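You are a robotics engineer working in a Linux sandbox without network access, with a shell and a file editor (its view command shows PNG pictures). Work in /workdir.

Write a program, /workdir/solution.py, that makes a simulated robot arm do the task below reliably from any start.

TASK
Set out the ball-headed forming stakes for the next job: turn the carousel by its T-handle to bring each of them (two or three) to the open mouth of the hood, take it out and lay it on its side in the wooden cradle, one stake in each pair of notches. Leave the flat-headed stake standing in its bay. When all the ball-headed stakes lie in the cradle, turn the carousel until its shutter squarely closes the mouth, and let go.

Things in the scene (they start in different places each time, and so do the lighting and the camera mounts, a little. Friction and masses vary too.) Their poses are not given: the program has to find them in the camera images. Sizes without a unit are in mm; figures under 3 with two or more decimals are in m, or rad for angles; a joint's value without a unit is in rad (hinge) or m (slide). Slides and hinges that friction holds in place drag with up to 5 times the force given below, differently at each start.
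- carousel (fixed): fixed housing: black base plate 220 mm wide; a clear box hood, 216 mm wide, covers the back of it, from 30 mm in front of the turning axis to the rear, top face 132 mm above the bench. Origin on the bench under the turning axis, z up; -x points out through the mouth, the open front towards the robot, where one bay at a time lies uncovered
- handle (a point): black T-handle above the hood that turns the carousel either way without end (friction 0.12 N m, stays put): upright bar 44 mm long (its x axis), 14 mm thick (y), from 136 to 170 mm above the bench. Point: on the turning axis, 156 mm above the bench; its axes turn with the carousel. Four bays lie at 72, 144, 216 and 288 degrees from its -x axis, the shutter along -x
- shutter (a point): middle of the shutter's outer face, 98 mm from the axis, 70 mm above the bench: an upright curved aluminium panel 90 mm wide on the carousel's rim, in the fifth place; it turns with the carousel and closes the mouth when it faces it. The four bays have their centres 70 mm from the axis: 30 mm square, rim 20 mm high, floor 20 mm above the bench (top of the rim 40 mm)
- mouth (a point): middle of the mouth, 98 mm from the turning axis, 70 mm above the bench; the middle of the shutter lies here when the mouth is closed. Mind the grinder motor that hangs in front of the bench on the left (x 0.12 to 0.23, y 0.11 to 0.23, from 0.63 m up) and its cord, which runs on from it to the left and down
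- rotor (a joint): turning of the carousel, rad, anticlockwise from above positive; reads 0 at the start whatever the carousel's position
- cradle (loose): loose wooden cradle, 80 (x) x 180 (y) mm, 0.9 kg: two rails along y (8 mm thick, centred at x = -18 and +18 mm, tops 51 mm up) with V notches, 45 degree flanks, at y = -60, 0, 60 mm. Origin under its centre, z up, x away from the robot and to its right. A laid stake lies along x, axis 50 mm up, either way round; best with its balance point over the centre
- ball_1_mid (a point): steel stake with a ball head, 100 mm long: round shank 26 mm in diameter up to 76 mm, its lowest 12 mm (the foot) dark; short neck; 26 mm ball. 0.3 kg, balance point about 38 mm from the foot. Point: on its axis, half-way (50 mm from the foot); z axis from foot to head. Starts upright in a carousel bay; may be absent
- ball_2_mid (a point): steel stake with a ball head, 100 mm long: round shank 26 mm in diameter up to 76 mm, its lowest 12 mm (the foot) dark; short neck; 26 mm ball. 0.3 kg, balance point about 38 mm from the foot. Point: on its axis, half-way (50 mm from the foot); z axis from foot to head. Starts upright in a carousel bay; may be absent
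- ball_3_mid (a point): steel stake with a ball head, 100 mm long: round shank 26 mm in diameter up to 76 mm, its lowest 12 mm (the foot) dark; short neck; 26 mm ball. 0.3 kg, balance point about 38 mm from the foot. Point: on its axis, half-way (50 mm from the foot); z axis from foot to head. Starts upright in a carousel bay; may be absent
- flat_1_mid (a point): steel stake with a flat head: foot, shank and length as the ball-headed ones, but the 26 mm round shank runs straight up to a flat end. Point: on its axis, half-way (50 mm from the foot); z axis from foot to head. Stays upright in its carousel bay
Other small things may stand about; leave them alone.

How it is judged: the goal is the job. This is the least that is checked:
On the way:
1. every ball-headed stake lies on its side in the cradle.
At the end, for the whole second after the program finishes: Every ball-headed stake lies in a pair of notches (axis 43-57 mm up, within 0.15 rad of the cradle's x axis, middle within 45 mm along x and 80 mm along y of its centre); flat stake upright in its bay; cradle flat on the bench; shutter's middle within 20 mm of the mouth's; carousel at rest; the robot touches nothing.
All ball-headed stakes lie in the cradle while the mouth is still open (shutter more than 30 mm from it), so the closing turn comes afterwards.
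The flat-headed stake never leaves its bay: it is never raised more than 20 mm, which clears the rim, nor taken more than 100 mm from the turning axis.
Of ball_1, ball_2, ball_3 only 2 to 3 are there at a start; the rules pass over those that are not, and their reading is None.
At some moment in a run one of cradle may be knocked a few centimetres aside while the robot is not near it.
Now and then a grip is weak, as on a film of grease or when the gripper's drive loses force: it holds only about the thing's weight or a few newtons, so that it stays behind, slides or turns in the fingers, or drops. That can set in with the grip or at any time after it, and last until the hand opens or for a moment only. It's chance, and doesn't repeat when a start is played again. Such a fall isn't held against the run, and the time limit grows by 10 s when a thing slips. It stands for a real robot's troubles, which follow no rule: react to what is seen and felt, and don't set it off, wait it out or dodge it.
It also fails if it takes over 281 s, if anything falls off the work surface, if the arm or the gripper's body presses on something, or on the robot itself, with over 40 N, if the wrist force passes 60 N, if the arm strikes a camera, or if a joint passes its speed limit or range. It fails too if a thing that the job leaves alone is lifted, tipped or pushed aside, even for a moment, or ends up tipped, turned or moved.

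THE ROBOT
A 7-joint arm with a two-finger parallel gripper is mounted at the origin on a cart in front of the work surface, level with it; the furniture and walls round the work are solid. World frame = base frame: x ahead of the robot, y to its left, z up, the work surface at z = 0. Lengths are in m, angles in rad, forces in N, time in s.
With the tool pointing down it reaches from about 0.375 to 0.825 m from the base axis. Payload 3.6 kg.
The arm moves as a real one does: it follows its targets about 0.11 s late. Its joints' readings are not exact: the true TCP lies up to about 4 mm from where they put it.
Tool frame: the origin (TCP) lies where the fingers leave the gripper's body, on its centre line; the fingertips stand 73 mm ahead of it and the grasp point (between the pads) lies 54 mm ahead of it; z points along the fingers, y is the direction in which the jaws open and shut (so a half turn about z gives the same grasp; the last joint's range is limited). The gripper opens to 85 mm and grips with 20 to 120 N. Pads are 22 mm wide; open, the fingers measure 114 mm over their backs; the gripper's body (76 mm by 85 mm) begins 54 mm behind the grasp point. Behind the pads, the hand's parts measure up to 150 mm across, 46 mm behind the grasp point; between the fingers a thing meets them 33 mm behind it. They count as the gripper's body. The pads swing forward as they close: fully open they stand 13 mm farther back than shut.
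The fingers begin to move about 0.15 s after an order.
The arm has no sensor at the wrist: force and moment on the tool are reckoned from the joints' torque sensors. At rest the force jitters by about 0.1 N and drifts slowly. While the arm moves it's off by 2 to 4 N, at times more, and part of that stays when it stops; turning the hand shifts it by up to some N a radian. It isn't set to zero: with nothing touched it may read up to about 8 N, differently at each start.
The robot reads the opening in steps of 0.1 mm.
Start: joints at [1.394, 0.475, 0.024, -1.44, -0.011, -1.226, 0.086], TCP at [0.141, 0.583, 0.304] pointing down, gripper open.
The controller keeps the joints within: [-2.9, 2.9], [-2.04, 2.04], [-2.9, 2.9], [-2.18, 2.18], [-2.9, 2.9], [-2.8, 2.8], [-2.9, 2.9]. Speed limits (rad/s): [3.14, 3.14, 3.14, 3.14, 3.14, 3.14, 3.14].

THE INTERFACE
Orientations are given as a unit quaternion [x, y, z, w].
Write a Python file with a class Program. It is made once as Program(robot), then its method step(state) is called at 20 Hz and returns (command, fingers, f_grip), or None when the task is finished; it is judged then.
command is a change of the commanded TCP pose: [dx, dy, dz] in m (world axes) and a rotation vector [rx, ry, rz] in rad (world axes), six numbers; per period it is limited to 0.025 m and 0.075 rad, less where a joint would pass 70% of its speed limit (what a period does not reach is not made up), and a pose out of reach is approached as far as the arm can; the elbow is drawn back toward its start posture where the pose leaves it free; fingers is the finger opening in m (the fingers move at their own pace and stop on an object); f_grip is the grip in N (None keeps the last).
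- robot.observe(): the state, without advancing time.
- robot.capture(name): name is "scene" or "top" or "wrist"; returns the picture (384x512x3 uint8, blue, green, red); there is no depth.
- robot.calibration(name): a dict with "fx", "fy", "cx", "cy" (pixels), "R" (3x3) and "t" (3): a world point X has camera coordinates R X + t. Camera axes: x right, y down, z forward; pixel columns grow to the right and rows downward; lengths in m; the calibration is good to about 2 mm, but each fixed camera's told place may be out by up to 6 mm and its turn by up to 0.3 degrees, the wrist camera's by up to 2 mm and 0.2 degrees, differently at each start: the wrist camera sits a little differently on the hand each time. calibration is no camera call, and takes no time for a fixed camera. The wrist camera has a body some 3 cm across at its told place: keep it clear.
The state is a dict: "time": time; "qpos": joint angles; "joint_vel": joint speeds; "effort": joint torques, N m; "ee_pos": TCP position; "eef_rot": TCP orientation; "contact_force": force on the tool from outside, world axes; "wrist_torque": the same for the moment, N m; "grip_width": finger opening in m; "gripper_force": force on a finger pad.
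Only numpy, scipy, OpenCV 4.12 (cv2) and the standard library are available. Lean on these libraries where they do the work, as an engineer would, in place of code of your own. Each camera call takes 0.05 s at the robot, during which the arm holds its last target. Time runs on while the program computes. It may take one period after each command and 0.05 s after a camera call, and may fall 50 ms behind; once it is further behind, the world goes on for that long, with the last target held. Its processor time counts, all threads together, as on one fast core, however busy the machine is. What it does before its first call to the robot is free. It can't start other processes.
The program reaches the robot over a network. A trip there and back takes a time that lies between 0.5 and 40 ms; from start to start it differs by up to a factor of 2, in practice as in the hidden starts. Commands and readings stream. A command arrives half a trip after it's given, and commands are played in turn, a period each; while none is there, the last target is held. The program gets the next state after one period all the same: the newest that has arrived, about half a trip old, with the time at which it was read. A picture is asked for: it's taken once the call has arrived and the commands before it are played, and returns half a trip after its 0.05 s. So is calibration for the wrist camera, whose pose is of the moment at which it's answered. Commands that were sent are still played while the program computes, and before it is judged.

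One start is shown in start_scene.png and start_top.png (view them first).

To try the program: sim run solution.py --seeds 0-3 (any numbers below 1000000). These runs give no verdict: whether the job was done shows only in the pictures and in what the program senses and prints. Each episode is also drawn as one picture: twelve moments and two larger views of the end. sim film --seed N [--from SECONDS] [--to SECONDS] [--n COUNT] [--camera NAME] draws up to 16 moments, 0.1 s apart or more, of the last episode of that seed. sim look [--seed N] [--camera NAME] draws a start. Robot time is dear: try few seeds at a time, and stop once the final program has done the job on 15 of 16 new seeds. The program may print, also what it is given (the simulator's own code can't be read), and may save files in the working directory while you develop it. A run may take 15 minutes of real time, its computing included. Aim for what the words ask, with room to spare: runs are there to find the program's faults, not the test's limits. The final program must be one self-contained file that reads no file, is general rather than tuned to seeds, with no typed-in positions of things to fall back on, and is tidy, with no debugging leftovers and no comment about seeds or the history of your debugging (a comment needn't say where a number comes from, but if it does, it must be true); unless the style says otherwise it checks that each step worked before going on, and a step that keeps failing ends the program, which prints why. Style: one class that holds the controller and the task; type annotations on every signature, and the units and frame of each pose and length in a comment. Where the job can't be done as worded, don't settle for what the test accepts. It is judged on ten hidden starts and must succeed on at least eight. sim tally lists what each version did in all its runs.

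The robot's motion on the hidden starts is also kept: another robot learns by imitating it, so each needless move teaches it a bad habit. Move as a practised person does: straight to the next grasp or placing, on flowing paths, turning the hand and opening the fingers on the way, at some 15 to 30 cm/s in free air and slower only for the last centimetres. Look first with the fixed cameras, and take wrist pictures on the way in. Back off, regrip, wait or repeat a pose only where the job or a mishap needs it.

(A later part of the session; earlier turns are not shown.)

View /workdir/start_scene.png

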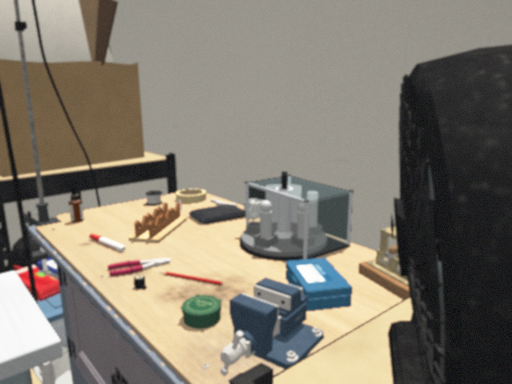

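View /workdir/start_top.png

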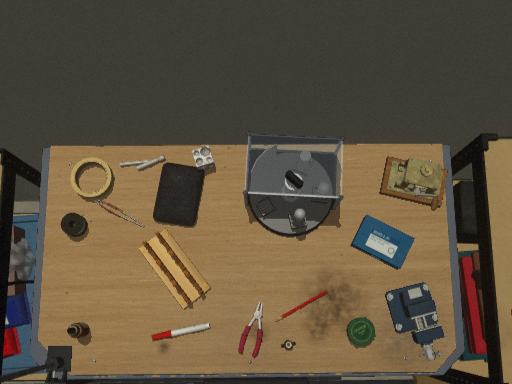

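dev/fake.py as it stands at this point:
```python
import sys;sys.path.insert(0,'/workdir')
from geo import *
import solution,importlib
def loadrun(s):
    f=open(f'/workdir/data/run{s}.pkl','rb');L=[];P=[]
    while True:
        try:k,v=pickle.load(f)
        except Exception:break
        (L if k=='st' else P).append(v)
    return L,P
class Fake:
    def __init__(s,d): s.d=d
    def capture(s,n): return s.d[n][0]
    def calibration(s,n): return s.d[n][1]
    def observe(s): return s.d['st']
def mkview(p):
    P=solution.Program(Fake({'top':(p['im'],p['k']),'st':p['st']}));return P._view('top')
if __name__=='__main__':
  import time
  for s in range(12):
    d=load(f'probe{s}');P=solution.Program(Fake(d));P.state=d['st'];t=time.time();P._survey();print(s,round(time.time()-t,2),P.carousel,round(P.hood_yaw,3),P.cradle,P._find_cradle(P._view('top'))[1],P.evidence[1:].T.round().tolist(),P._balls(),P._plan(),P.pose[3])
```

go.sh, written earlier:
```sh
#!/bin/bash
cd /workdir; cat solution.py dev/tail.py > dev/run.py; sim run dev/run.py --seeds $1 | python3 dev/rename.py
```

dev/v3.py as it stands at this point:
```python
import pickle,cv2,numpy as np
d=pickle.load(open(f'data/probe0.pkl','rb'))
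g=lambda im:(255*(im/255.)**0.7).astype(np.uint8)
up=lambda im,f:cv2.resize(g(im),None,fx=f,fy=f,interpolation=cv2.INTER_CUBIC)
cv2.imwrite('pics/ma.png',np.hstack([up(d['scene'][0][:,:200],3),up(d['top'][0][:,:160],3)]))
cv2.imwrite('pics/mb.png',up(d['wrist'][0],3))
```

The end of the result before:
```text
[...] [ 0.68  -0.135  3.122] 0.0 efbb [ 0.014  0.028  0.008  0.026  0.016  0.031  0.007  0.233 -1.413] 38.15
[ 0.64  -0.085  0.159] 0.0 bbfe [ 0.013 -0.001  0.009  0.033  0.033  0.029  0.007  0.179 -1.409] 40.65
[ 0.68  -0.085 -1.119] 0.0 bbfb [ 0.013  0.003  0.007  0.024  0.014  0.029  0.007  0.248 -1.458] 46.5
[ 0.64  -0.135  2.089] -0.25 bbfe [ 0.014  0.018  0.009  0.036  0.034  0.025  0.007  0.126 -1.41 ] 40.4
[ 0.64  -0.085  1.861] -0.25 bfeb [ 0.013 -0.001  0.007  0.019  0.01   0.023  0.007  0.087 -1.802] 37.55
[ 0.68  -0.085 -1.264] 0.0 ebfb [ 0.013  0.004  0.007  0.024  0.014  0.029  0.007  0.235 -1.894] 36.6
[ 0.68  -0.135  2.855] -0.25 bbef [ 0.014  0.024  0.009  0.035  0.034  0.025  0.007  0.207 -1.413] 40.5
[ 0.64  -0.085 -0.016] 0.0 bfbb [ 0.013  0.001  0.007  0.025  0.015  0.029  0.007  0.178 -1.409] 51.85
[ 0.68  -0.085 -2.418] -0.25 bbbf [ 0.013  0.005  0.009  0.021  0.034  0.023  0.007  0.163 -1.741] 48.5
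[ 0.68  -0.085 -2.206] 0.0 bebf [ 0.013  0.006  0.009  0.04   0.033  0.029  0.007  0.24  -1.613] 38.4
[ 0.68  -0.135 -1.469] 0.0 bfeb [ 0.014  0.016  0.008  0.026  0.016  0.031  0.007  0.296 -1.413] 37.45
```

```bash
cd /workdir; dev/go.sh 0
```

```text
seed 0: ran (53.98 s, 0.27 s of it while the program computed)
  peaks (forces smoothed over 0.04 s; joint_speed as a share of its limit): {'wrist_N': 27.38, 'joint_speed': 0.58}
  printed:
    /workdir/data/run_1799223279618870122.pkl
    0.0 _move car [ 0.6521 -0.122   1.4   ] cr [ 0.4972  0.1538 -0.86  ] ev [[34, 36, 50, 40], [-6, -18, -11, -21]] w 0.0854
    6.5 _turn car [ 0.6547 -0.1224  1.375 ] cr [ 0.4972  0.1538 -0.86  ] ev [[91, 89, 88, 72], [27, -4, -19, -34]] w 0.0850
    9.5 _take car [ 0.6517 -0.1239  1.5816] cr [ 0.4972  0.1538 -0.86  ] ev [[158, 102, 97, 121], [41, 7, -23, -70]] w 0.0260
    12.1 _lay car [ 0.6517 -0.1239  1.5816] cr [ 0.4978  0.1514 -0.8725] ev [[158, 102, 97, 121], [41, 7, -23, -70]] w 0.0232
    17.3 _turn car [ 0.6517 -0.1239  1.5816] cr [ 0.493   0.1478 -0.865 ] ev [[158, 102, 97, 121], [41, 7, -23, -70]] w 0.0364
    24.7 _take car [ 0.651  -0.125  -2.5458] cr [ 0.493   0.1478 -0.865 ] ev [[214, 238, 126, 121], [48, -68, -66, -70]] w 0.0260
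    27.3 _lay car [ 0.651  -0.125  -2.5458] cr [ 0.497   0.1498 -0.8525] ev [[214, 238, 126, 121], [48, -68, -66, -70]] w 0.0232
    32.4 _turn car [ 0.651  -0.125  -2.5458] cr [ 0.4937  0.1458 -0.8562] ev [[214, 238, 126, 121], [48, -68, -66, -70]] w 0.0364
    37.4 _take car [ 0.6506 -0.1258 -3.8274] cr [ 0.4937  0.1458 -0.8562] ev [[267, 238, 152, 121], [65, -68, -69, -70]] w 0.0260
    40.5 _lay car [ 0.6506 -0.1258 -3.8274] cr [ 0.4905  0.1428 -0.8687] ev [[267, 238, 152, 121], [65, -68, -69, -70]] w 0.0232
    45.8 _turn car [ 0.6506 -0.1258 -3.8274] cr [ 0.501   0.153  -0.8675] ev [[267, 238, 152, 121], [65, -68, -69, -70]] w 0.0364
    51.9 _move car [ 0.6506 -0.1269 -6.3782] cr [ 0.501   0.153  -0.8675] ev [[331, 238, 152, 121], [56, -68, -69, -70]] w 0.0260
    52.7  car [ 0.6506 -0.1269 -6.3782] cr [ 0.501   0.153  -0.8675] ev [[331, 238, 152, 121], [56, -68, -69, -70]] w 0.0419
seed 0 drawn, picture: /workdir/pics/film_18_0.png
1 run
```

View /workdir/pics/film_18_0.png

```bash
cd /workdir; cat > dev/show.py <<'E'
from fake import *
s=sys.argv[1];L,P=loadrun(s)
ims=[]
for p in P:
    if p['name']=='wrist':
        im=p['im'].copy();cv2.putText(im,f"{p['t']:.1f} {p['by']}",(5,15),0,.5,(0,0,255),1);ims.append(im)
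cv2.imwrite('pics/ma.png',grid(ims,4))
if len(sys.argv)>2:
  np.set_printoptions(precision=1)
  for i,(st,pose,ph,op) in enumerate(L):
    if any(a<=st['time']<=b for a,b in zip(map(float,sys.argv[2::2]),map(float,sys.argv[3::2]))):
        R=solution.Program._rotation(L[i-3][1]);e=st['ee_pos']-(L[i-3][1][:3]-R.apply([0,0,.054]))
        print(f"{st['time']:.2f} {ph:14s} z {pose[2]*1e3:.1f} spin {pose[3]:.2f} err",e*1e3,'F',st['contact_force'],'M',(st['wrist_torque']*10),f"w {st['grip_width']*1e3:.1f} g {st['gripper_force']:.0f}")
E
python3 dev/show.py 0 11.2 12.8 16.2 17.4 19.5 24.8
```

View /workdir/pics/ma.png

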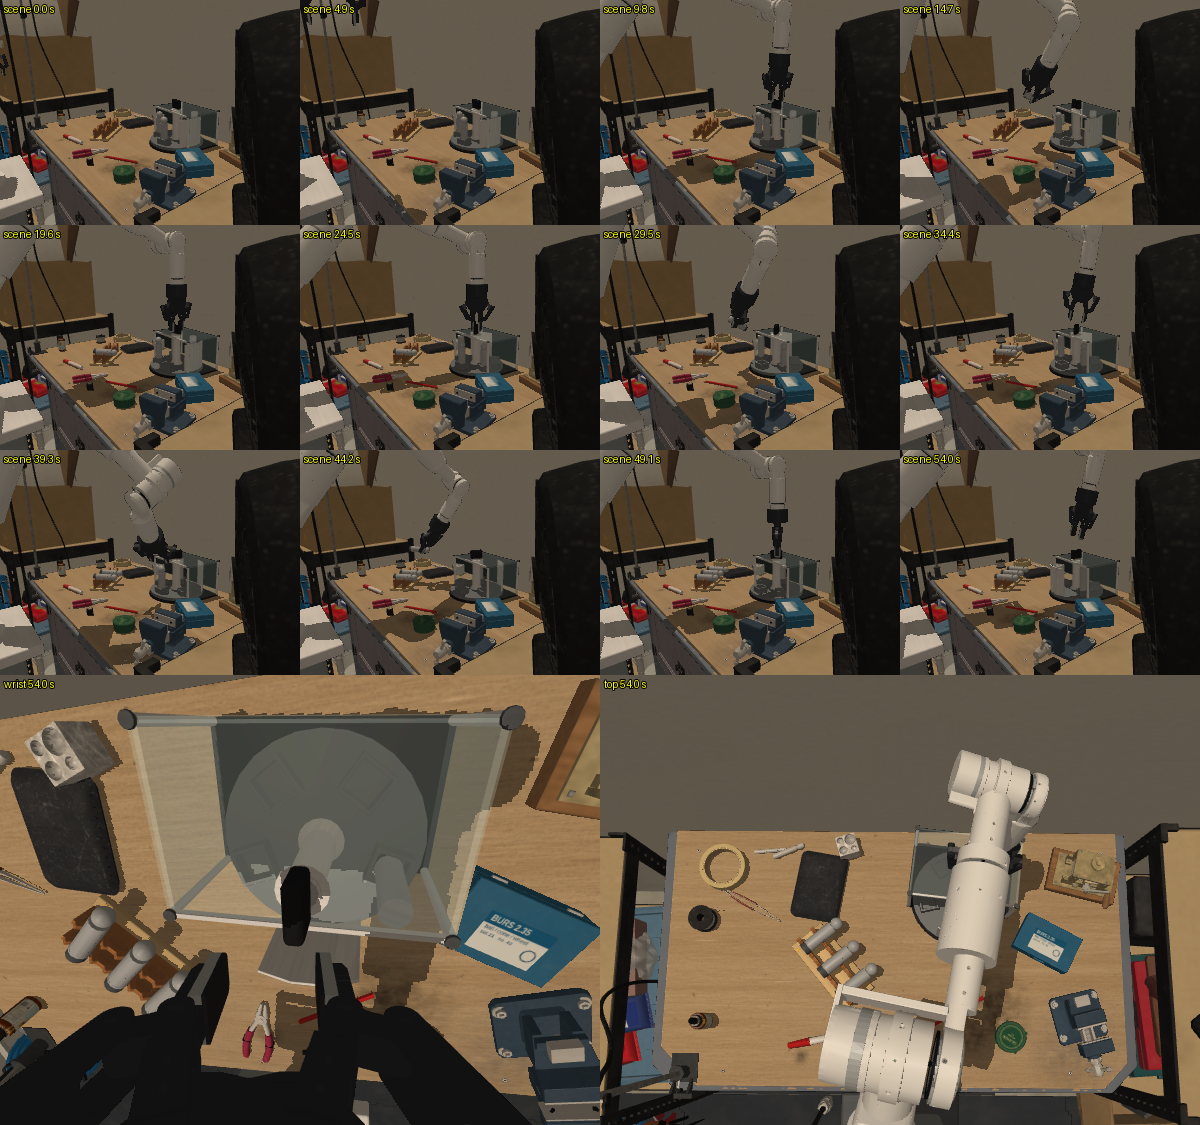

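```text
11.21 _take/_move    z 129.1 spin -2.58 err [-0.5 -7.6  0.8] F [-1.9 -2.1 -7.7] M [-7.9 16.3 -2.8] w 41.9 g 0
11.26 _take/_move    z 124.4 spin -2.58 err [-0.4 -8.   2. ] F [-3.1 -3.5 -6.4] M [-8.3 17.  -3.3] w 41.9 g 0
11.31 _take/_move    z 119.8 spin -2.58 err [-0.2 -7.5  1.6] F [-2.  -2.8 -6.8] M [-7.6 16.1 -2.7] w 41.9 g 0
11.36 _take/_move    z 115.1 spin -2.58 err [-0.2 -6.1  1.2] F [-2.4 -2.4 -6.9] M [-7.5 16.7 -2.4] w 41.9 g 0
11.41 _take/_move    z 110.4 spin -2.58 err [-0.6 -4.6  0.8] F [-0.8 -2.3 -7.2] M [-7.3 15.3 -2.4] w 41.9 g 0
11.46 _take/_move    z 105.8 spin -2.58 err [-1.  -3.   0.2] F [-0.3 -2.7 -7.4] M [-8.4 14.7 -3.7] w 41.9 g 0
11.51 _take/_move    z 101.2 spin -2.58 err [-0.7 -2.2 -0.1] F [-1.2 -1.8 -7.2] M [-7.2 15.3 -2. ] w 41.9 g 0
11.56 _take/_move    z 97.6 spin -2.58 err [-0.2 -1.6 -0.2] F [-1.1 -1.6 -6.3] M [-6.7 14.3 -1.7] w 41.9 g 0
11.61 _take/_move    z 95.0 spin -2.58 err [ 0.1 -1.2 -0.1] F [-1.8 -1.9 -5.8] M [-6.8 14.1 -1.9] w 41.9 g 0
11.66 _take/_move    z 93.4 spin -2.58 err [ 0.2 -0.9  0.1] F [-0.9 -2.4 -6.4] M [-7.6 14.5 -2.7] w 41.9 g 0
11.71 _take/_move    z 92.9 spin -2.58 err [ 0.4 -0.3  0.3] F [ 0.7 -2.6 -7. ] M [-8.2 13.1 -3.8] w 41.9 g 0
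11.76 _take/_close   z 92.9 spin -2.58 err [0.7 0.5 0.4] F [-1.  -3.5 -6.1] M [-8.9 13.9 -4.4] w 41.9 g 0
11.81 _take/_close   z 92.9 spin -2.58 err [1.2 1.7 0.5] F [-0.  -2.5 -7.7] M [-8.3 14.7 -3.4] w 41.9 g 0
11.86 _take/_close   z 92.9 spin -2.58 err [2.  3.4 0.6] F [-0.2 -2.6 -7.8] M [-8.7 15.6 -3.6] w 41.9 g 0
11.91 _take/_close   z 92.9 spin -2.58 err [2.6 4.  0.7] F [ 1.2 -1.8 -7.1] M [-7.8 13.6 -3.4] w 41.9 g 0
11.96 _take/_close   z 92.9 spin -2.58 err [2.4 2.8 0.5] F [ 1.2 -2.1 -7.9] M [-7.9 14.  -3. ] w 36.0 g 0
12.01 _take/_close   z 92.9 spin -2.58 err [2.1 1.6 0.4] F [ 0.1 -3.  -8.1] M [-8.7 15.2 -3.8] w 28.7 g 0
12.06 _take/_close   z 92.9 spin -2.58 err [2.  0.9 0.6] F [-0.3 -1.  -6.1] M [-5.5 14.6 -1.3] w 23.2 g 98
12.11 _lay/_move     z 94.1 spin -2.58 err [1.8 0.6 0.6] F [-0.1 -1.1 -5.6] M [-4.8 12.3 -1.4] w 23.2 g 98
12.21 _lay/_move     z 95.6 spin -2.58 err [1.8 0.5 0.6] F [ 0.  -0.9 -6. ] M [-4.9 12.4 -1.5] w 23.2 g 98
12.26 _lay/_move     z 99.0 spin -2.58 err [1.6 0.1 0.6] F [-0.2 -0.8 -6.2] M [-5.1 13.1 -1.2] w 23.2 g 98
12.31 _lay/_move     z 103.8 spin -2.58 err [ 1.5 -0.1 -0.6] F [-0.1 -0.6 -7.2] M [-6.2 13.8 -1.3] w 23.2 g 98
12.36 _lay/_move     z 109.8 spin -2.57 err [ 0.8 -0.5 -1.6] F [ -1.6  -1.3 -11.1] M [-9.6 19.4 -1.2] w 23.2 g 98
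12.41 _lay/_move     z 117.2 spin -2.57 err [ 0.3 -1.  -1.9] F [  0.1  -1.2 -13.1] M [-10.1  19.5  -2.9] w 23.2 g 98
12.46 _lay/_move     z 125.7 spin -2.57 err [ 0.4 -1.2 -1.4] F [  1.8  -1.4 -12.4] M [-10.   16.5  -4. ] w 23.2 g 98
12.51 _lay/_move     z 135.2 spin -2.55 err [ 0.7 -0.9 -0.9] F [  4.2  -0.8 -11.6] M [-9.1 12.5 -4.4] w 23.2 g 98
12.56 _lay/_move     z 143.7 spin -2.52 err [ 0.9  0.  -0.6] F [ -0.2  -0.3 -10.7] M [-9.1 19.7 -1.4] w 23.2 g 98
12.61 _lay/_move     z 150.3 spin -2.48 err [ 0.1 -0.4 -0.9] F [ -0.1  -2.  -11.1] M [-10.6  18.6  -3. ] w 23.2 g 98
12.66 _lay/_move     z 155.1 spin -2.43 err [ 0.  -1.1 -1.6] F [  0.7  -2.8 -10.2] M [-11.   17.7  -4. ] w 23.2 g 98
12.71 _lay/_move     z 159.0 spin -2.38 err [ 0.4 -1.3 -2. ] F [ 0.4 -2.1 -9. ] M [-9.5 16.2 -2.6] w 23.2 g 98
12.76 _lay/_move     z 162.3 spin -2.32 err [ 0.7 -1.8 -2. ] F [ 0.  -1.2 -8.9] M [-8.9 16.2 -1.4] w 23.2 g 98
16.21 _lay/_move     z 86.0 spin 2.27 err [ 2.3 -1.   0. ] F [-1.8  1.2 -4.7] M [-5.2 -4.3 -0.2] w 23.2 g 98
16.26 _lay/_move     z 81.3 spin 2.27 err [ 2.4 -1.8  0.9] F [-2.   1.4 -2.6] M [-4.1 -1.8 -0. ] w 23.2 g 98
16.31 _lay/_move     z 76.5 spin 2.27 err [ 2.4 -1.9  0.7] F [-2.6  0.7 -3.6] M [-5.  -2.3  0.4] w 23.2 g 98
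16.36 _lay/_move     z 71.6 spin 2.28 err [ 2.2 -1.7  0.8] F [-3.   0.7 -3.9] M [-5.4 -1.7  0.9] w 23.2 g 98
16.41 _lay/_move     z 67.2 spin 2.28 err [ 2.  -1.6  0.7] F [-1.1  1.5 -5.5] M [-5.2 -6.6 -1.4] w 23.2 g 98
16.46 _lay/_move     z 64.0 spin 2.28 err [ 1.9 -1.5  0.5] F [-0.3  1.  -4.4] M [-5.1 -6.3 -1.2] w 23.2 g 98
16.51 _lay/_move     z 62.1 spin 2.28 err [ 1.7 -1.4  0.6] F [ 0.1  2.2 -5.7] M [-4.7 -7.8 -2.3] w 23.2 g 98
16.56 _lay           z 61.1 spin 2.28 err [ 1.6 -1.3  0.9] F [-0.8  1.5 -5.2] M [-4.9 -6.1 -1.4] w 23.2 g 98
16.61 _lay           z 60.1 spin 2.28 err [ 1.4 -1.4  0.9] F [-1.   2.3 -5.3] M [-4.1 -5.6 -1.8] w 23.2 g 98
16.66 _lay           z 59.1 spin 2.28 err [ 0.8 -1.6  0.6] F [-2.2  2.1 -5.2] M [-4.2 -4.3 -1.2] w 23.2 g 98
16.71 _lay           z 58.1 spin 2.28 err [ 0.2 -1.6  0.1] F [-2.2  2.5 -5.2] M [-4.  -4.3 -1.4] w 23.2 g 98
16.76 _lay           z 57.1 spin 2.28 err [-0.4 -1.6 -0.2] F [-2.2  2.4 -5.8] M [-4.5 -5.2 -1.2] w 23.2 g 98
16.81 _lay           z 56.1 spin 2.28 err [-0.6 -1.5 -0.3] F [-1.8  1.6 -6.2] M [-5.6 -6.3 -0.6] w 23.2 g 98
16.86 _lay           z 55.1 spin 2.28 err [-0.2 -1.4 -0.2] F [-1.3  1.7 -5. ] M [-4.8 -5.6 -1.3] w 23.2 g 98
16.91 _lay           z 54.1 spin 2.28 err [ 0.1 -1.2 -0. ] F [-0.6  0.3 -4.8] M [-6.5 -6.   0.1] w 23.2 g 98
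16.96 _lay           z 53.1 spin 2.28 err [ 0.3 -1.1  0.1] F [-1.5 -0.3 -5.3] M [-7.4 -5.5  1. ] w 23.2 g 98
17.01 _lay           z 52.1 spin 2.28 err [ 0.6 -0.9  0.2] F [-0.5 -0.1 -3.2] M [-5.3 -4.5 -0.1] w 23.2 g 98
17.06 _lay/_open     z 52.1 spin 2.28 err [ 1.  -0.5  0.4] F [ 0.4  2.1 -0.9] M [-0.4 -3.7 -3.1] w 23.2 g 98
17.11 _lay/_open     z 52.1 spin 2.28 err [ 1.3 -0.   0.7] F [0.9 2.1 0.5] M [ 0.7 -3.2 -3.7] w 23.2 g 98
17.16 _lay/_open     z 52.1 spin 2.28 err [1.4 0.6 1.2] F [ 0.6  1.9 -0.3] M [-0.  -3.8 -3.5] w 23.2 g 98
17.21 _lay/_open     z 52.1 spin 2.28 err [1.5 1.1 0.9] F [ 0.6  2.2 -0.9] M [ 0.4 -3.9 -3.8] w 23.2 g 98
17.26 _lay/_open     z 52.1 spin 2.28 err [1.2 0.6 0.4] F [-2.   1.5 -1.8] M [-2.9 -2.4  0.4] w 29.1 g 0
17.31 _turn/_move    z 53.1 spin 2.28 err [ 1.1 -0.2  0.1] F [-1.8  0.4 -2. ] M [-3.2 -2.4  0.2] w 36.4 g 0
17.36 _turn/_move    z 54.5 spin 2.28 err [ 1.1 -0.6  0.1] F [-1.4  0.1 -2.4] M [-3.8 -3.1  0.5] w 39.9 g 0
19.51 _turn/_wait    z 162.0 spin 1.57 err [2.9 3.  0.3] F [ 1.   2.3 -4. ] M [ 3.7 -3.6 -1.5] w 39.9 g 0
19.56 _turn/_wait    z 162.0 spin 1.57 err [3.3 5.  0.3] F [ 2.9  5.4 -3.1] M [ 7.1 -5.8 -2.3] w 39.9 g 0
19.61 _turn/_close   z 162.0 spin 1.57 err [2.9 3.4 0.2] F [ 2.   4.5 -3.1] M [ 7.1 -4.8 -2.4] w 39.9 g 0
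19.66 _turn/_close   z 162.0 spin 1.57 err [2.5 1.9 0. ] F [ 0.5  4.7 -2.5] M [ 7.4 -2.1 -2.2] w 39.9 g 0
19.71 _turn/_close   z 162.0 spin 1.57 err [ 2.2  0.9 -0. ] F [ 0.8  3.5 -2.2] M [ 5.6 -2.6 -1.7] w 39.9 g 0
19.76 _turn/_close   z 162.0 spin 1.57 err [1.9 0.2 0. ] F [ 0.9  3.5 -2.8] M [ 5.7 -2.6 -1.7] w 39.9 g 0
19.81 _turn/_close   z 162.0 spin 1.57 err [ 1.7 -0.4  0.2] F [ 0.9  3.2 -3. ] M [ 5.  -2.5 -1.5] w 34.0 g 0
19.86 _turn/_close   z 162.0 spin 1.57 err [ 1.5 -0.8  0.2] F [ 0.7  3.3 -3.2] M [ 5.2 -2.5 -1.6] w 26.7 g 0
19.91 _turn/_close   z 162.0 spin 1.57 err [ 1.4 -1.2  0.3] F [ 0.9  3.3 -3.1] M [ 5.5 -2.9 -1.6] w 19.2 g 0
19.96 _turn/_close   z 162.0 spin 1.57 err [-0.6 -1.1  0.5] F [-10.6   5.1 -10. ] M [ 8.1 18.4  0.6] w 12.6 g 80
20.01 _turn          z 162.0 spin 1.56 err [-0.6 -1.1  0.5] F [-5.3  3.5 -1.9] M [5.8 6.6 0.4] w 12.7 g 84
20.06 _turn          z 162.0 spin 1.55 err [-0.6 -1.   0.5] F [-4.7  4.4  0. ] M [7.9 6.3 0.2] w 12.7 g 84
20.11 _turn          z 162.0 spin 1.55 err [-0.6 -1.   0.5] F [-4.1  4.6 -1.7] M [8.7 5.5 1. ] w 12.7 g 84
20.16 _turn          z 162.0 spin 1.53 err [-0.6 -0.9  0.5] F [-4.6  3.5 -3.4] M [7.1 6.5 0.7] w 12.7 g 84
20.21 _turn          z 162.0 spin 1.50 err [-0.6 -1.   0.6] F [-4.4  3.7 -4.8] M [7.4 6.3 1.3] w 12.7 g 83
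20.26 _turn          z 162.0 spin 1.48 err [-0.6 -1.   0.6] F [-3.2  3.5 -6.9] M [6.7 4.6 1.2] w 12.7 g 83
20.31 _turn          z 162.0 spin 1.44 err [-0.7 -0.9  0.6] F [-1.4  2.6 -9. ] M [5.1 2.1 1.6] w 12.7 g 83
20.36 _turn          z 162.0 spin 1.40 err [-0.7 -1.   0.6] F [  1.3   0.6 -13.7] M [ 1.7 -2.5  2.3] w 12.7 g 82
20.41 _turn          z 162.0 spin 1.36 err [-0.8 -0.9  0.6] F [  2.4   1.6 -13.1] M [ 3.5 -3.3  1.8] w 12.7 g 82
20.46 _turn          z 162.0 spin 1.31 err [-0.8 -0.9  0.6] F [  3.3   1.8 -14.4] M [ 4.2 -4.7  1.3] w 12.7 g 82
20.51 _turn          z 162.0 spin 1.26 err [-0.9 -0.9  0.6] F [  3.8   2.  -14.3] M [ 4.4 -5.7  1.2] w 12.7 g 82
20.56 _turn          z 162.0 spin 1.20 err [-0.9 -0.8  0.7] F [  3.8   1.9 -13.6] M [ 4.5 -5.4  1.2] w 12.7 g 82
20.61 _turn          z 162.0 spin 1.15 err [-0.9 -0.8  0.6] F [  3.3   2.7 -13.9] M [ 5.8 -4.8  1. ] w 12.7 g 82
20.66 _turn          z 162.0 spin 1.09 err [-1.  -0.7  0.6] F [  4.1   2.3 -13.9] M [ 5.3 -6.5  0.7] w 12.7 g 82
20.71 _turn          z 162.0 spin 1.04 err [-1.  -0.7  0.6] F [  2.7   3.3 -13.8] M [ 6.8 -4.3  0.7] w 12.7 g 82
20.76 _turn          z 162.0 spin 0.99 err [-1.1 -0.7  0.7] F [  1.3   2.2 -11.2] M [ 6.  -1.1  1.4] w 12.7 g 82
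20.81 _turn          z 162.0 spin 0.93 err [-1.1 -0.6  0.6] F [  0.3   1.8 -11.8] M [ 4.9 -0.5  1.8] w 12.7 g 82
20.86 _turn          z 162.0 spin 0.88 err [-1.1 -0.6  0.7] F [  1.8   1.1 -12.2] M [ 3.7 -2.9  1.5] w 12.7 g 82
20.91 _turn          z 162.0 spin 0.82 err [-1.2 -0.5  0.6] F [  0.7   1.9 -14.5] M [ 4.1 -2.1  1.5] w 12.7 g 82
20.96 _turn          z 162.0 spin 0.77 err [-1.2 -0.5  0.7] F [  2.8   2.2 -11.5] M [ 5.7 -4.6  0.7] w 12.7 g 82
21.01 _turn          z 162.0 spin 0.71 err [-1.3 -0.4  0.7] F [  1.6   2.9 -11.9] M [ 6.6 -3.5  0.7] w 12.7 g 82
21.06 _turn          z 162.0 spin 0.66 err [-1.3 -0.3  0.6] F [  0.5   1.1 -12.2] M [ 3.7 -1.5  1.5] w 12.7 g 82
21.11 _turn          z 162.0 spin 0.60 err [-1.3 -0.3  0.6] F [  1.2   1.8 -11.6] M [ 4.9 -2.6  1.1] w 12.7 g 82
21.16 _turn          z 162.0 spin 0.55 err [-1.3 -0.2  0.6] F [  1.4   1.7 -11.1] M [ 5.  -3.1  0.8] w 12.7 g 82
21.21 _turn          z 162.0 spin 0.49 err [-1.4 -0.1  0.6] F [ 1.1  2.3 -9.6] M [ 6.8 -2.9  0.7] w 12.7 g 82
21.26 _turn          z 162.0 spin 0.44 err [-1.4 -0.1  0.7] F [  1.6   1.8 -10.9] M [ 5.2 -3.7  0.6] w 12.7 g 82
21.31 _turn          z 162.0 spin 0.39 err [-1.4  0.   0.7] F [ -1.    2.9 -11.9] M [ 6.6 -0.   1.4] w 12.7 g 82
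21.36 _turn          z 162.0 spin 0.33 err [-1.4  0.1  0.6] F [ 1.   1.3 -8.8] M [ 5.  -3.1  0.8] w 12.7 g 82
21.41 _turn          z 162.0 spin 0.28 err [-1.4  0.1  0.7] F [  2.1   1.8 -10.8] M [ 4.4 -5.7  0. ] w 12.7 g 82
21.46 _turn          z 162.0 spin 0.22 err [-1.4  0.2  0.7] F [ -0.    2.6 -12.7] M [ 5.5 -2.1  1.1] w 12.7 g 82
21.51 _turn          z 162.0 spin 0.17 err [-1.4  0.3  0.7] F [  0.9   2.  -12.3] M [ 4.5 -4.   0.5] w 12.7 g 82
21.56 _turn          z 162.0 spin 0.11 err [-1.4  0.4  0.7] F [  1.5   0.3 -13.5] M [ 0.9 -5.2  0.3] w 12.7 g 82
21.61 _turn          z 162.0 spin 0.06 err [-1.4  0.4  0.7] F [  0.6  -0.1 -12. ] M [ 0.9 -3.7  0.7] w 12.7 g 82
21.66 _turn          z 162.0 spin 0.00 err [-1.4  0.5  0.7] F [  0.5   1.5 -12.6] M [ 3.4 -3.7  0.6] w 12.7 g 83
21.71 _turn          z 162.0 spin -0.05 err [-1.4  0.6  0.7] F [ -0.    0.6 -11.3] M [ 2.4 -2.9  0.8] w 12.7 g 83
21.76 _turn          z 162.0 spin -0.11 err [-1.3  0.7  0.7] F [  1.7   2.1 -10.3] M [ 5.  -6.3  0. ] w 12.7 g 83
21.81 _turn          z 162.0 spin -0.16 err [-1.3  0.8  0.7] F [  1.5   0.8 -10.6] M [ 2.7 -6.1  0.1] w 12.7 g 83
21.86 _turn          z 162.0 spin -0.22 err [-1.3  0.8  0.7] F [  0.1  -1.3 -10.5] M [-0.5 -3.4  0.4] w 12.7 g 83
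21.91 _turn          z 162.0 spin -0.27 err [-1.3  0.9  0.7] F [ 0.1 -0.7 -9.4] M [ 0.3 -3.9  0.5] w 12.7 g 83
21.96 _turn          z 162.0 spin -0.32 err [-1.3  1.   0.7] F [ -0.7   1.2 -11.7] M [ 2.2 -1.8  1.2] w 12.7 g 83
22.01 _turn          z 162.0 spin -0.38 err [-1.2  1.1  0.7] F [ -0.4   0.8 -10.4] M [ 2.1 -3.1  0.7] w 12.7 g 83
22.06 _turn          z 162.0 spin -0.43 err [-1.2  1.2  0.7] F [ -0.4  -0.  -10. ] M [ 0.7 -3.4  0.7] w 12.7 g 83
22.11 _turn          z 162.0 spin -0.49 err [-1.2  1.2  0.7] F [ -0.3  -0.7 -11.2] M [-0.7 -3.1  0.6] w 12.7 g 83
22.16 _turn          z 162.0 spin -0.54 err [-1.1  1.3  0.7] F [ -0.1  -0.8 -11. ] M [-1.4 -4.   0.2] w 12.7 g 83
22.21 _turn          z 162.0 spin -0.60 err [-1.1  1.4  0.7] F [ -0.2   0.8 -11.6] M [ 1.5 -3.4  1. ] w 12.7 g 83
22.26 _turn          z 162.0 spin -0.65 err [-1.   1.5  0.7] F [ -0.8  -0.2 -10.6] M [-0.4 -2.8  0.7] w 12.7 g 83
22.31 _turn          z 162.0 spin -0.71 err [-0.9  1.6  0.7] F [  0.6   0.1 -10.4] M [-0.1 -5.5  0.3] w 12.7 g 83
22.36 _turn          z 162.0 spin -0.76 err [-0.9  1.7  0.7] F [-0.1  1.  -9.5] M [ 1.2 -5.   0.8] w 12.7 g 83
22.41 _turn          z 162.0 spin -0.82 err [-0.8  1.7  0.7] F [  1.3   0.  -10.8] M [-0.5 -6.5  0.3] w 12.7 g 82
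22.46 _turn          z 162.0 spin -0.87 err [-0.8  1.8  0.7] F [  0.5  -0.1 -10.1] M [-1.1 -5.7  0.3] w 12.7 g 82
22.51 _turn          z 162.0 spin -0.93 err [-0.7  1.9  0.7] F [  0.3   0.1 -10.9] M [-1.1 -5.1  0.5] w 12.7 g 82
22.56 _turn          z 162.0 spin -0.98 err [-0.7  1.9  0.7] F [  0.9  -2.1 -11.8] M [-4.9 -5.7 -0.4] w 12.7 g 82
22.61 _turn          z 162.0 spin -1.03 err [-0.6  1.9  0.7] F [ -0.9  -1.3 -11.1] M [-3.7 -3.5  0.2] w 12.7 g 82
22.66 _turn          z 162.0 spin -1.09 err [-0.6  2.   0.7] F [ -0.2  -1.6 -11.2] M [-4.5 -4.2  0. ] w 12.7 g 82
22.71 _turn          z 162.0 spin -1.14 err [-0.5  2.1  0.7] F [  1.5  -1.1 -12.4] M [-4.1 -6.1  0. ] w 12.7 g 82
22.76 _turn          z 162.0 spin -1.20 err [-0.4  2.2  0.7] F [  0.2   0.2 -10.4] M [-1.7 -5.7  0.8] w 12.7 g 82
22.81 _turn          z 162.0 spin -1.25 err [-0.3  2.2  0.7] F [  0.6   1.5 -10.6] M [ 0.5 -6.2  1.5] w 12.7 g 82
22.86 _turn          z 162.0 spin -1.31 err [-0.3  2.3  0.7] F [  0.2   0.4 -11.2] M [-2.  -4.6  1. ] w 12.7 g 82
22.91 _turn          z 162.0 spin -1.36 err [-0.2  2.3  0.7] F [  0.2  -0.9 -10.7] M [-4.5 -5.1  0.3] w 12.7 g 82
22.96 _turn          z 162.0 spin -1.42 err [-0.1  2.4  0.7] F [  0.6  -1.9 -11.4] M [-6.6 -6.1 -0.2] w 12.7 g 82
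23.01 _turn          z 162.0 spin -1.47 err [-0.1  2.4  0.7] F [ -0.7  -1.9 -10. ] M [-6.8 -4.1 -0.1] w 12.7 g 82
23.06 _turn          z 162.0 spin -1.53 err [-0.   2.5  0.7] F [ -0.   -2.5 -11.3] M [-7.5 -4.6 -0.1] w 12.7 g 82
23.11 _turn          z 162.0 spin -1.58 err [0.1 2.5 0.7] F [ -0.1  -1.9 -11.5] M [-6.9 -4.1 -0. ] w 12.7 g 82
23.16 _turn          z 162.0 spin -1.63 err [0.1 2.5 0.7] F [ -0.2  -0.  -12.7] M [-3.8 -3.2  0.7] w 12.7 g 82
23.21 _turn          z 162.0 spin -1.69 err [0.2 2.6 0.7] F [ -1.    1.1 -10.5] M [-2.3 -2.5  1.2] w 12.7 g 82
23.26 _turn          z 162.0 spin -1.74 err [0.3 2.6 0.7] F [ -1.1   0.7 -11.2] M [-2.8 -1.7  1. ] w 12.7 g 82
23.31 _turn          z 162.0 spin -1.80 err [0.3 2.7 0.7] F [  0.4   0.3 -11.9] M [-3.9 -4.   1. ] w 12.7 g 82
23.36 _turn          z 162.0 spin -1.85 err [0.4 2.7 0.7] F [ -0.5  -0.4 -12. ] M [-5.  -1.6  0.6] w 12.7 g 82
23.41 _turn          z 162.0 spin -1.91 err [0.5 2.7 0.7] F [ -0.2  -0.2 -12. ] M [-4.7 -2.3  0.8] w 12.7 g 82
23.46 _turn          z 162.0 spin -1.96 err [0.5 2.7 0.7] F [ -0.5   0.7 -10.4] M [-3.4 -2.2  1.1] w 12.7 g 82
23.51 _turn          z 162.0 spin -2.02 err [0.6 2.7 0.7] F [ -0.8   0.3 -11.2] M [-4.7 -1.   0.8] w 12.7 g 82
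23.56 _turn          z 162.0 spin -2.07 err [0.7 2.7 0.7] F [  0.8  -0.4 -11.8] M [-5.5 -3.   0.9] w 12.7 g 82
23.61 _turn          z 162.0 spin -2.13 err [0.7 2.7 0.7] F [ -1.2  -1.9 -13.1] M [-8.1  1.  -0.1] w 12.7 g 82
23.66 _turn          z 162.0 spin -2.18 err [0.8 2.6 0.7] F [ -1.4  -1.4 -11.3] M [-7.5  0.6  0.2] w 12.7 g 82
23.71 _turn          z 162.0 spin -2.24 err [0.8 2.6 0.7] F [ -1.8  -1.2 -11.6] M [-7.1  1.5  0.2] w 12.7 g 82
23.76 _turn          z 162.0 spin -2.29 err [0.9 2.7 0.7] F [ -0.8   0.6 -11.5] M [-4.3  0.6  1. ] w 12.7 g 82
23.81 _turn          z 162.0 spin -2.34 err [1.  2.7 0.7] F [ -0.6   0.9 -11.7] M [-3.8  0.5  1.1] w 12.7 g 82
23.86 _turn          z 162.0 spin -2.38 err [1.1 2.7 0.7] F [ -1.   -0.1 -12.4] M [-5.4  1.6  0.7] w 12.7 g 82
23.91 _turn          z 162.0 spin -2.42 err [1.1 2.7 0.7] F [ -1.6   1.6 -12.2] M [-2.   3.2  0.9] w 12.7 g 82
23.96 _turn          z 162.0 spin -2.45 err [1.1 2.6 0.7] F [ -1.1   2.  -13.1] M [-1.5  3.1  0.9] w 12.7 g 82
24.01 _turn          z 162.0 spin -2.48 err [1.2 2.6 0.7] F [ -1.3   0.4 -12.5] M [-4.2  2.4  0.8] w 12.7 g 82
24.06 _turn          z 162.0 spin -2.50 err [1.2 2.6 0.7] F [ -0.8   0.1 -13.9] M [-4.4  2.2  1. ] w 12.7 g 82
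24.11 _turn          z 162.0 spin -2.52 err [1.2 2.6 0.7] F [ -1.    0.7 -12. ] M [-4.4  2.5  0.9] w 12.7 g 82
24.16 _turn          z 162.0 spin -2.53 err [1.3 2.6 0.7] F [-1.1  0.2 -8.5] M [-5.3  2.   1.1] w 12.7 g 83
24.21 _turn          z 162.0 spin -2.54 err [1.4 2.6 0.6] F [-1.1  0.5 -1.1] M [-4.5  1.2  1.1] w 12.7 g 84
24.26 _turn          z 162.0 spin -2.55 err [1.5 2.7 0.6] F [-1.   0.2  0.2] M [-4.5  0.5  1.4] w 12.7 g 84
24.31 _turn          z 162.0 spin -2.55 err [1.6 2.7 0.7] F [-2.2 -1.3 -2.1] M [-7.2  1.4  0.9] w 12.7 g 84
24.36 _turn          z 162.0 spin -2.55 err [1.7 2.7 0.6] F [-4.6  0.2 -0.9] M [-5.2  4.9  1.2] w 12.7 g 84
24.41 _turn          z 162.0 spin -2.55 err [1.7 2.7 0.6] F [-5.6  0.8  0.3] M [-4.4  6.7  1. ] w 12.7 g 84
24.46 _turn/_open    z 162.0 spin -2.55 err [1.8 2.7 0.6] F [-5.9  0.8  0. ] M [-4.   7.5  0.8] w 12.7 g 84
24.51 _turn/_open    z 162.0 spin -2.55 err [1.8 2.7 0.6] F [-5.9  1.2  0.1] M [-3.3  7.6  0.7] w 12.7 g 84
24.56 _turn/_open    z 162.0 spin -2.55 err [1.9 2.7 0.6] F [-5.9  1.6 -0.1] M [-2.8  7.5  0.7] w 12.7 g 84
24.61 _turn/_open    z 162.0 spin -2.55 err [1.9 2.7 0.6] F [-5.6  1.8  0.1] M [-2.6  7.2  0.9] w 12.7 g 84
24.66 _turn/_open    z 162.0 spin -2.55 err [2.1 1.8 0.2] F [-2.9 -3.2 -2.7] M [-5.1  5.4 -1.9] w 18.6 g 0
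24.71 _take/_move    z 163.1 spin -2.55 err [2.4 0.2 0.4] F [-3.8 -3.3 -3.3] M [-3.7  7.  -2.2] w 26.0 g 0
24.76 _take/_move    z 164.7 spin -2.55 err [ 2.4 -1.   0.5] F [-4.5 -2.7 -4. ] M [-2.7  8.1 -2.4] w 33.5 g 0
```

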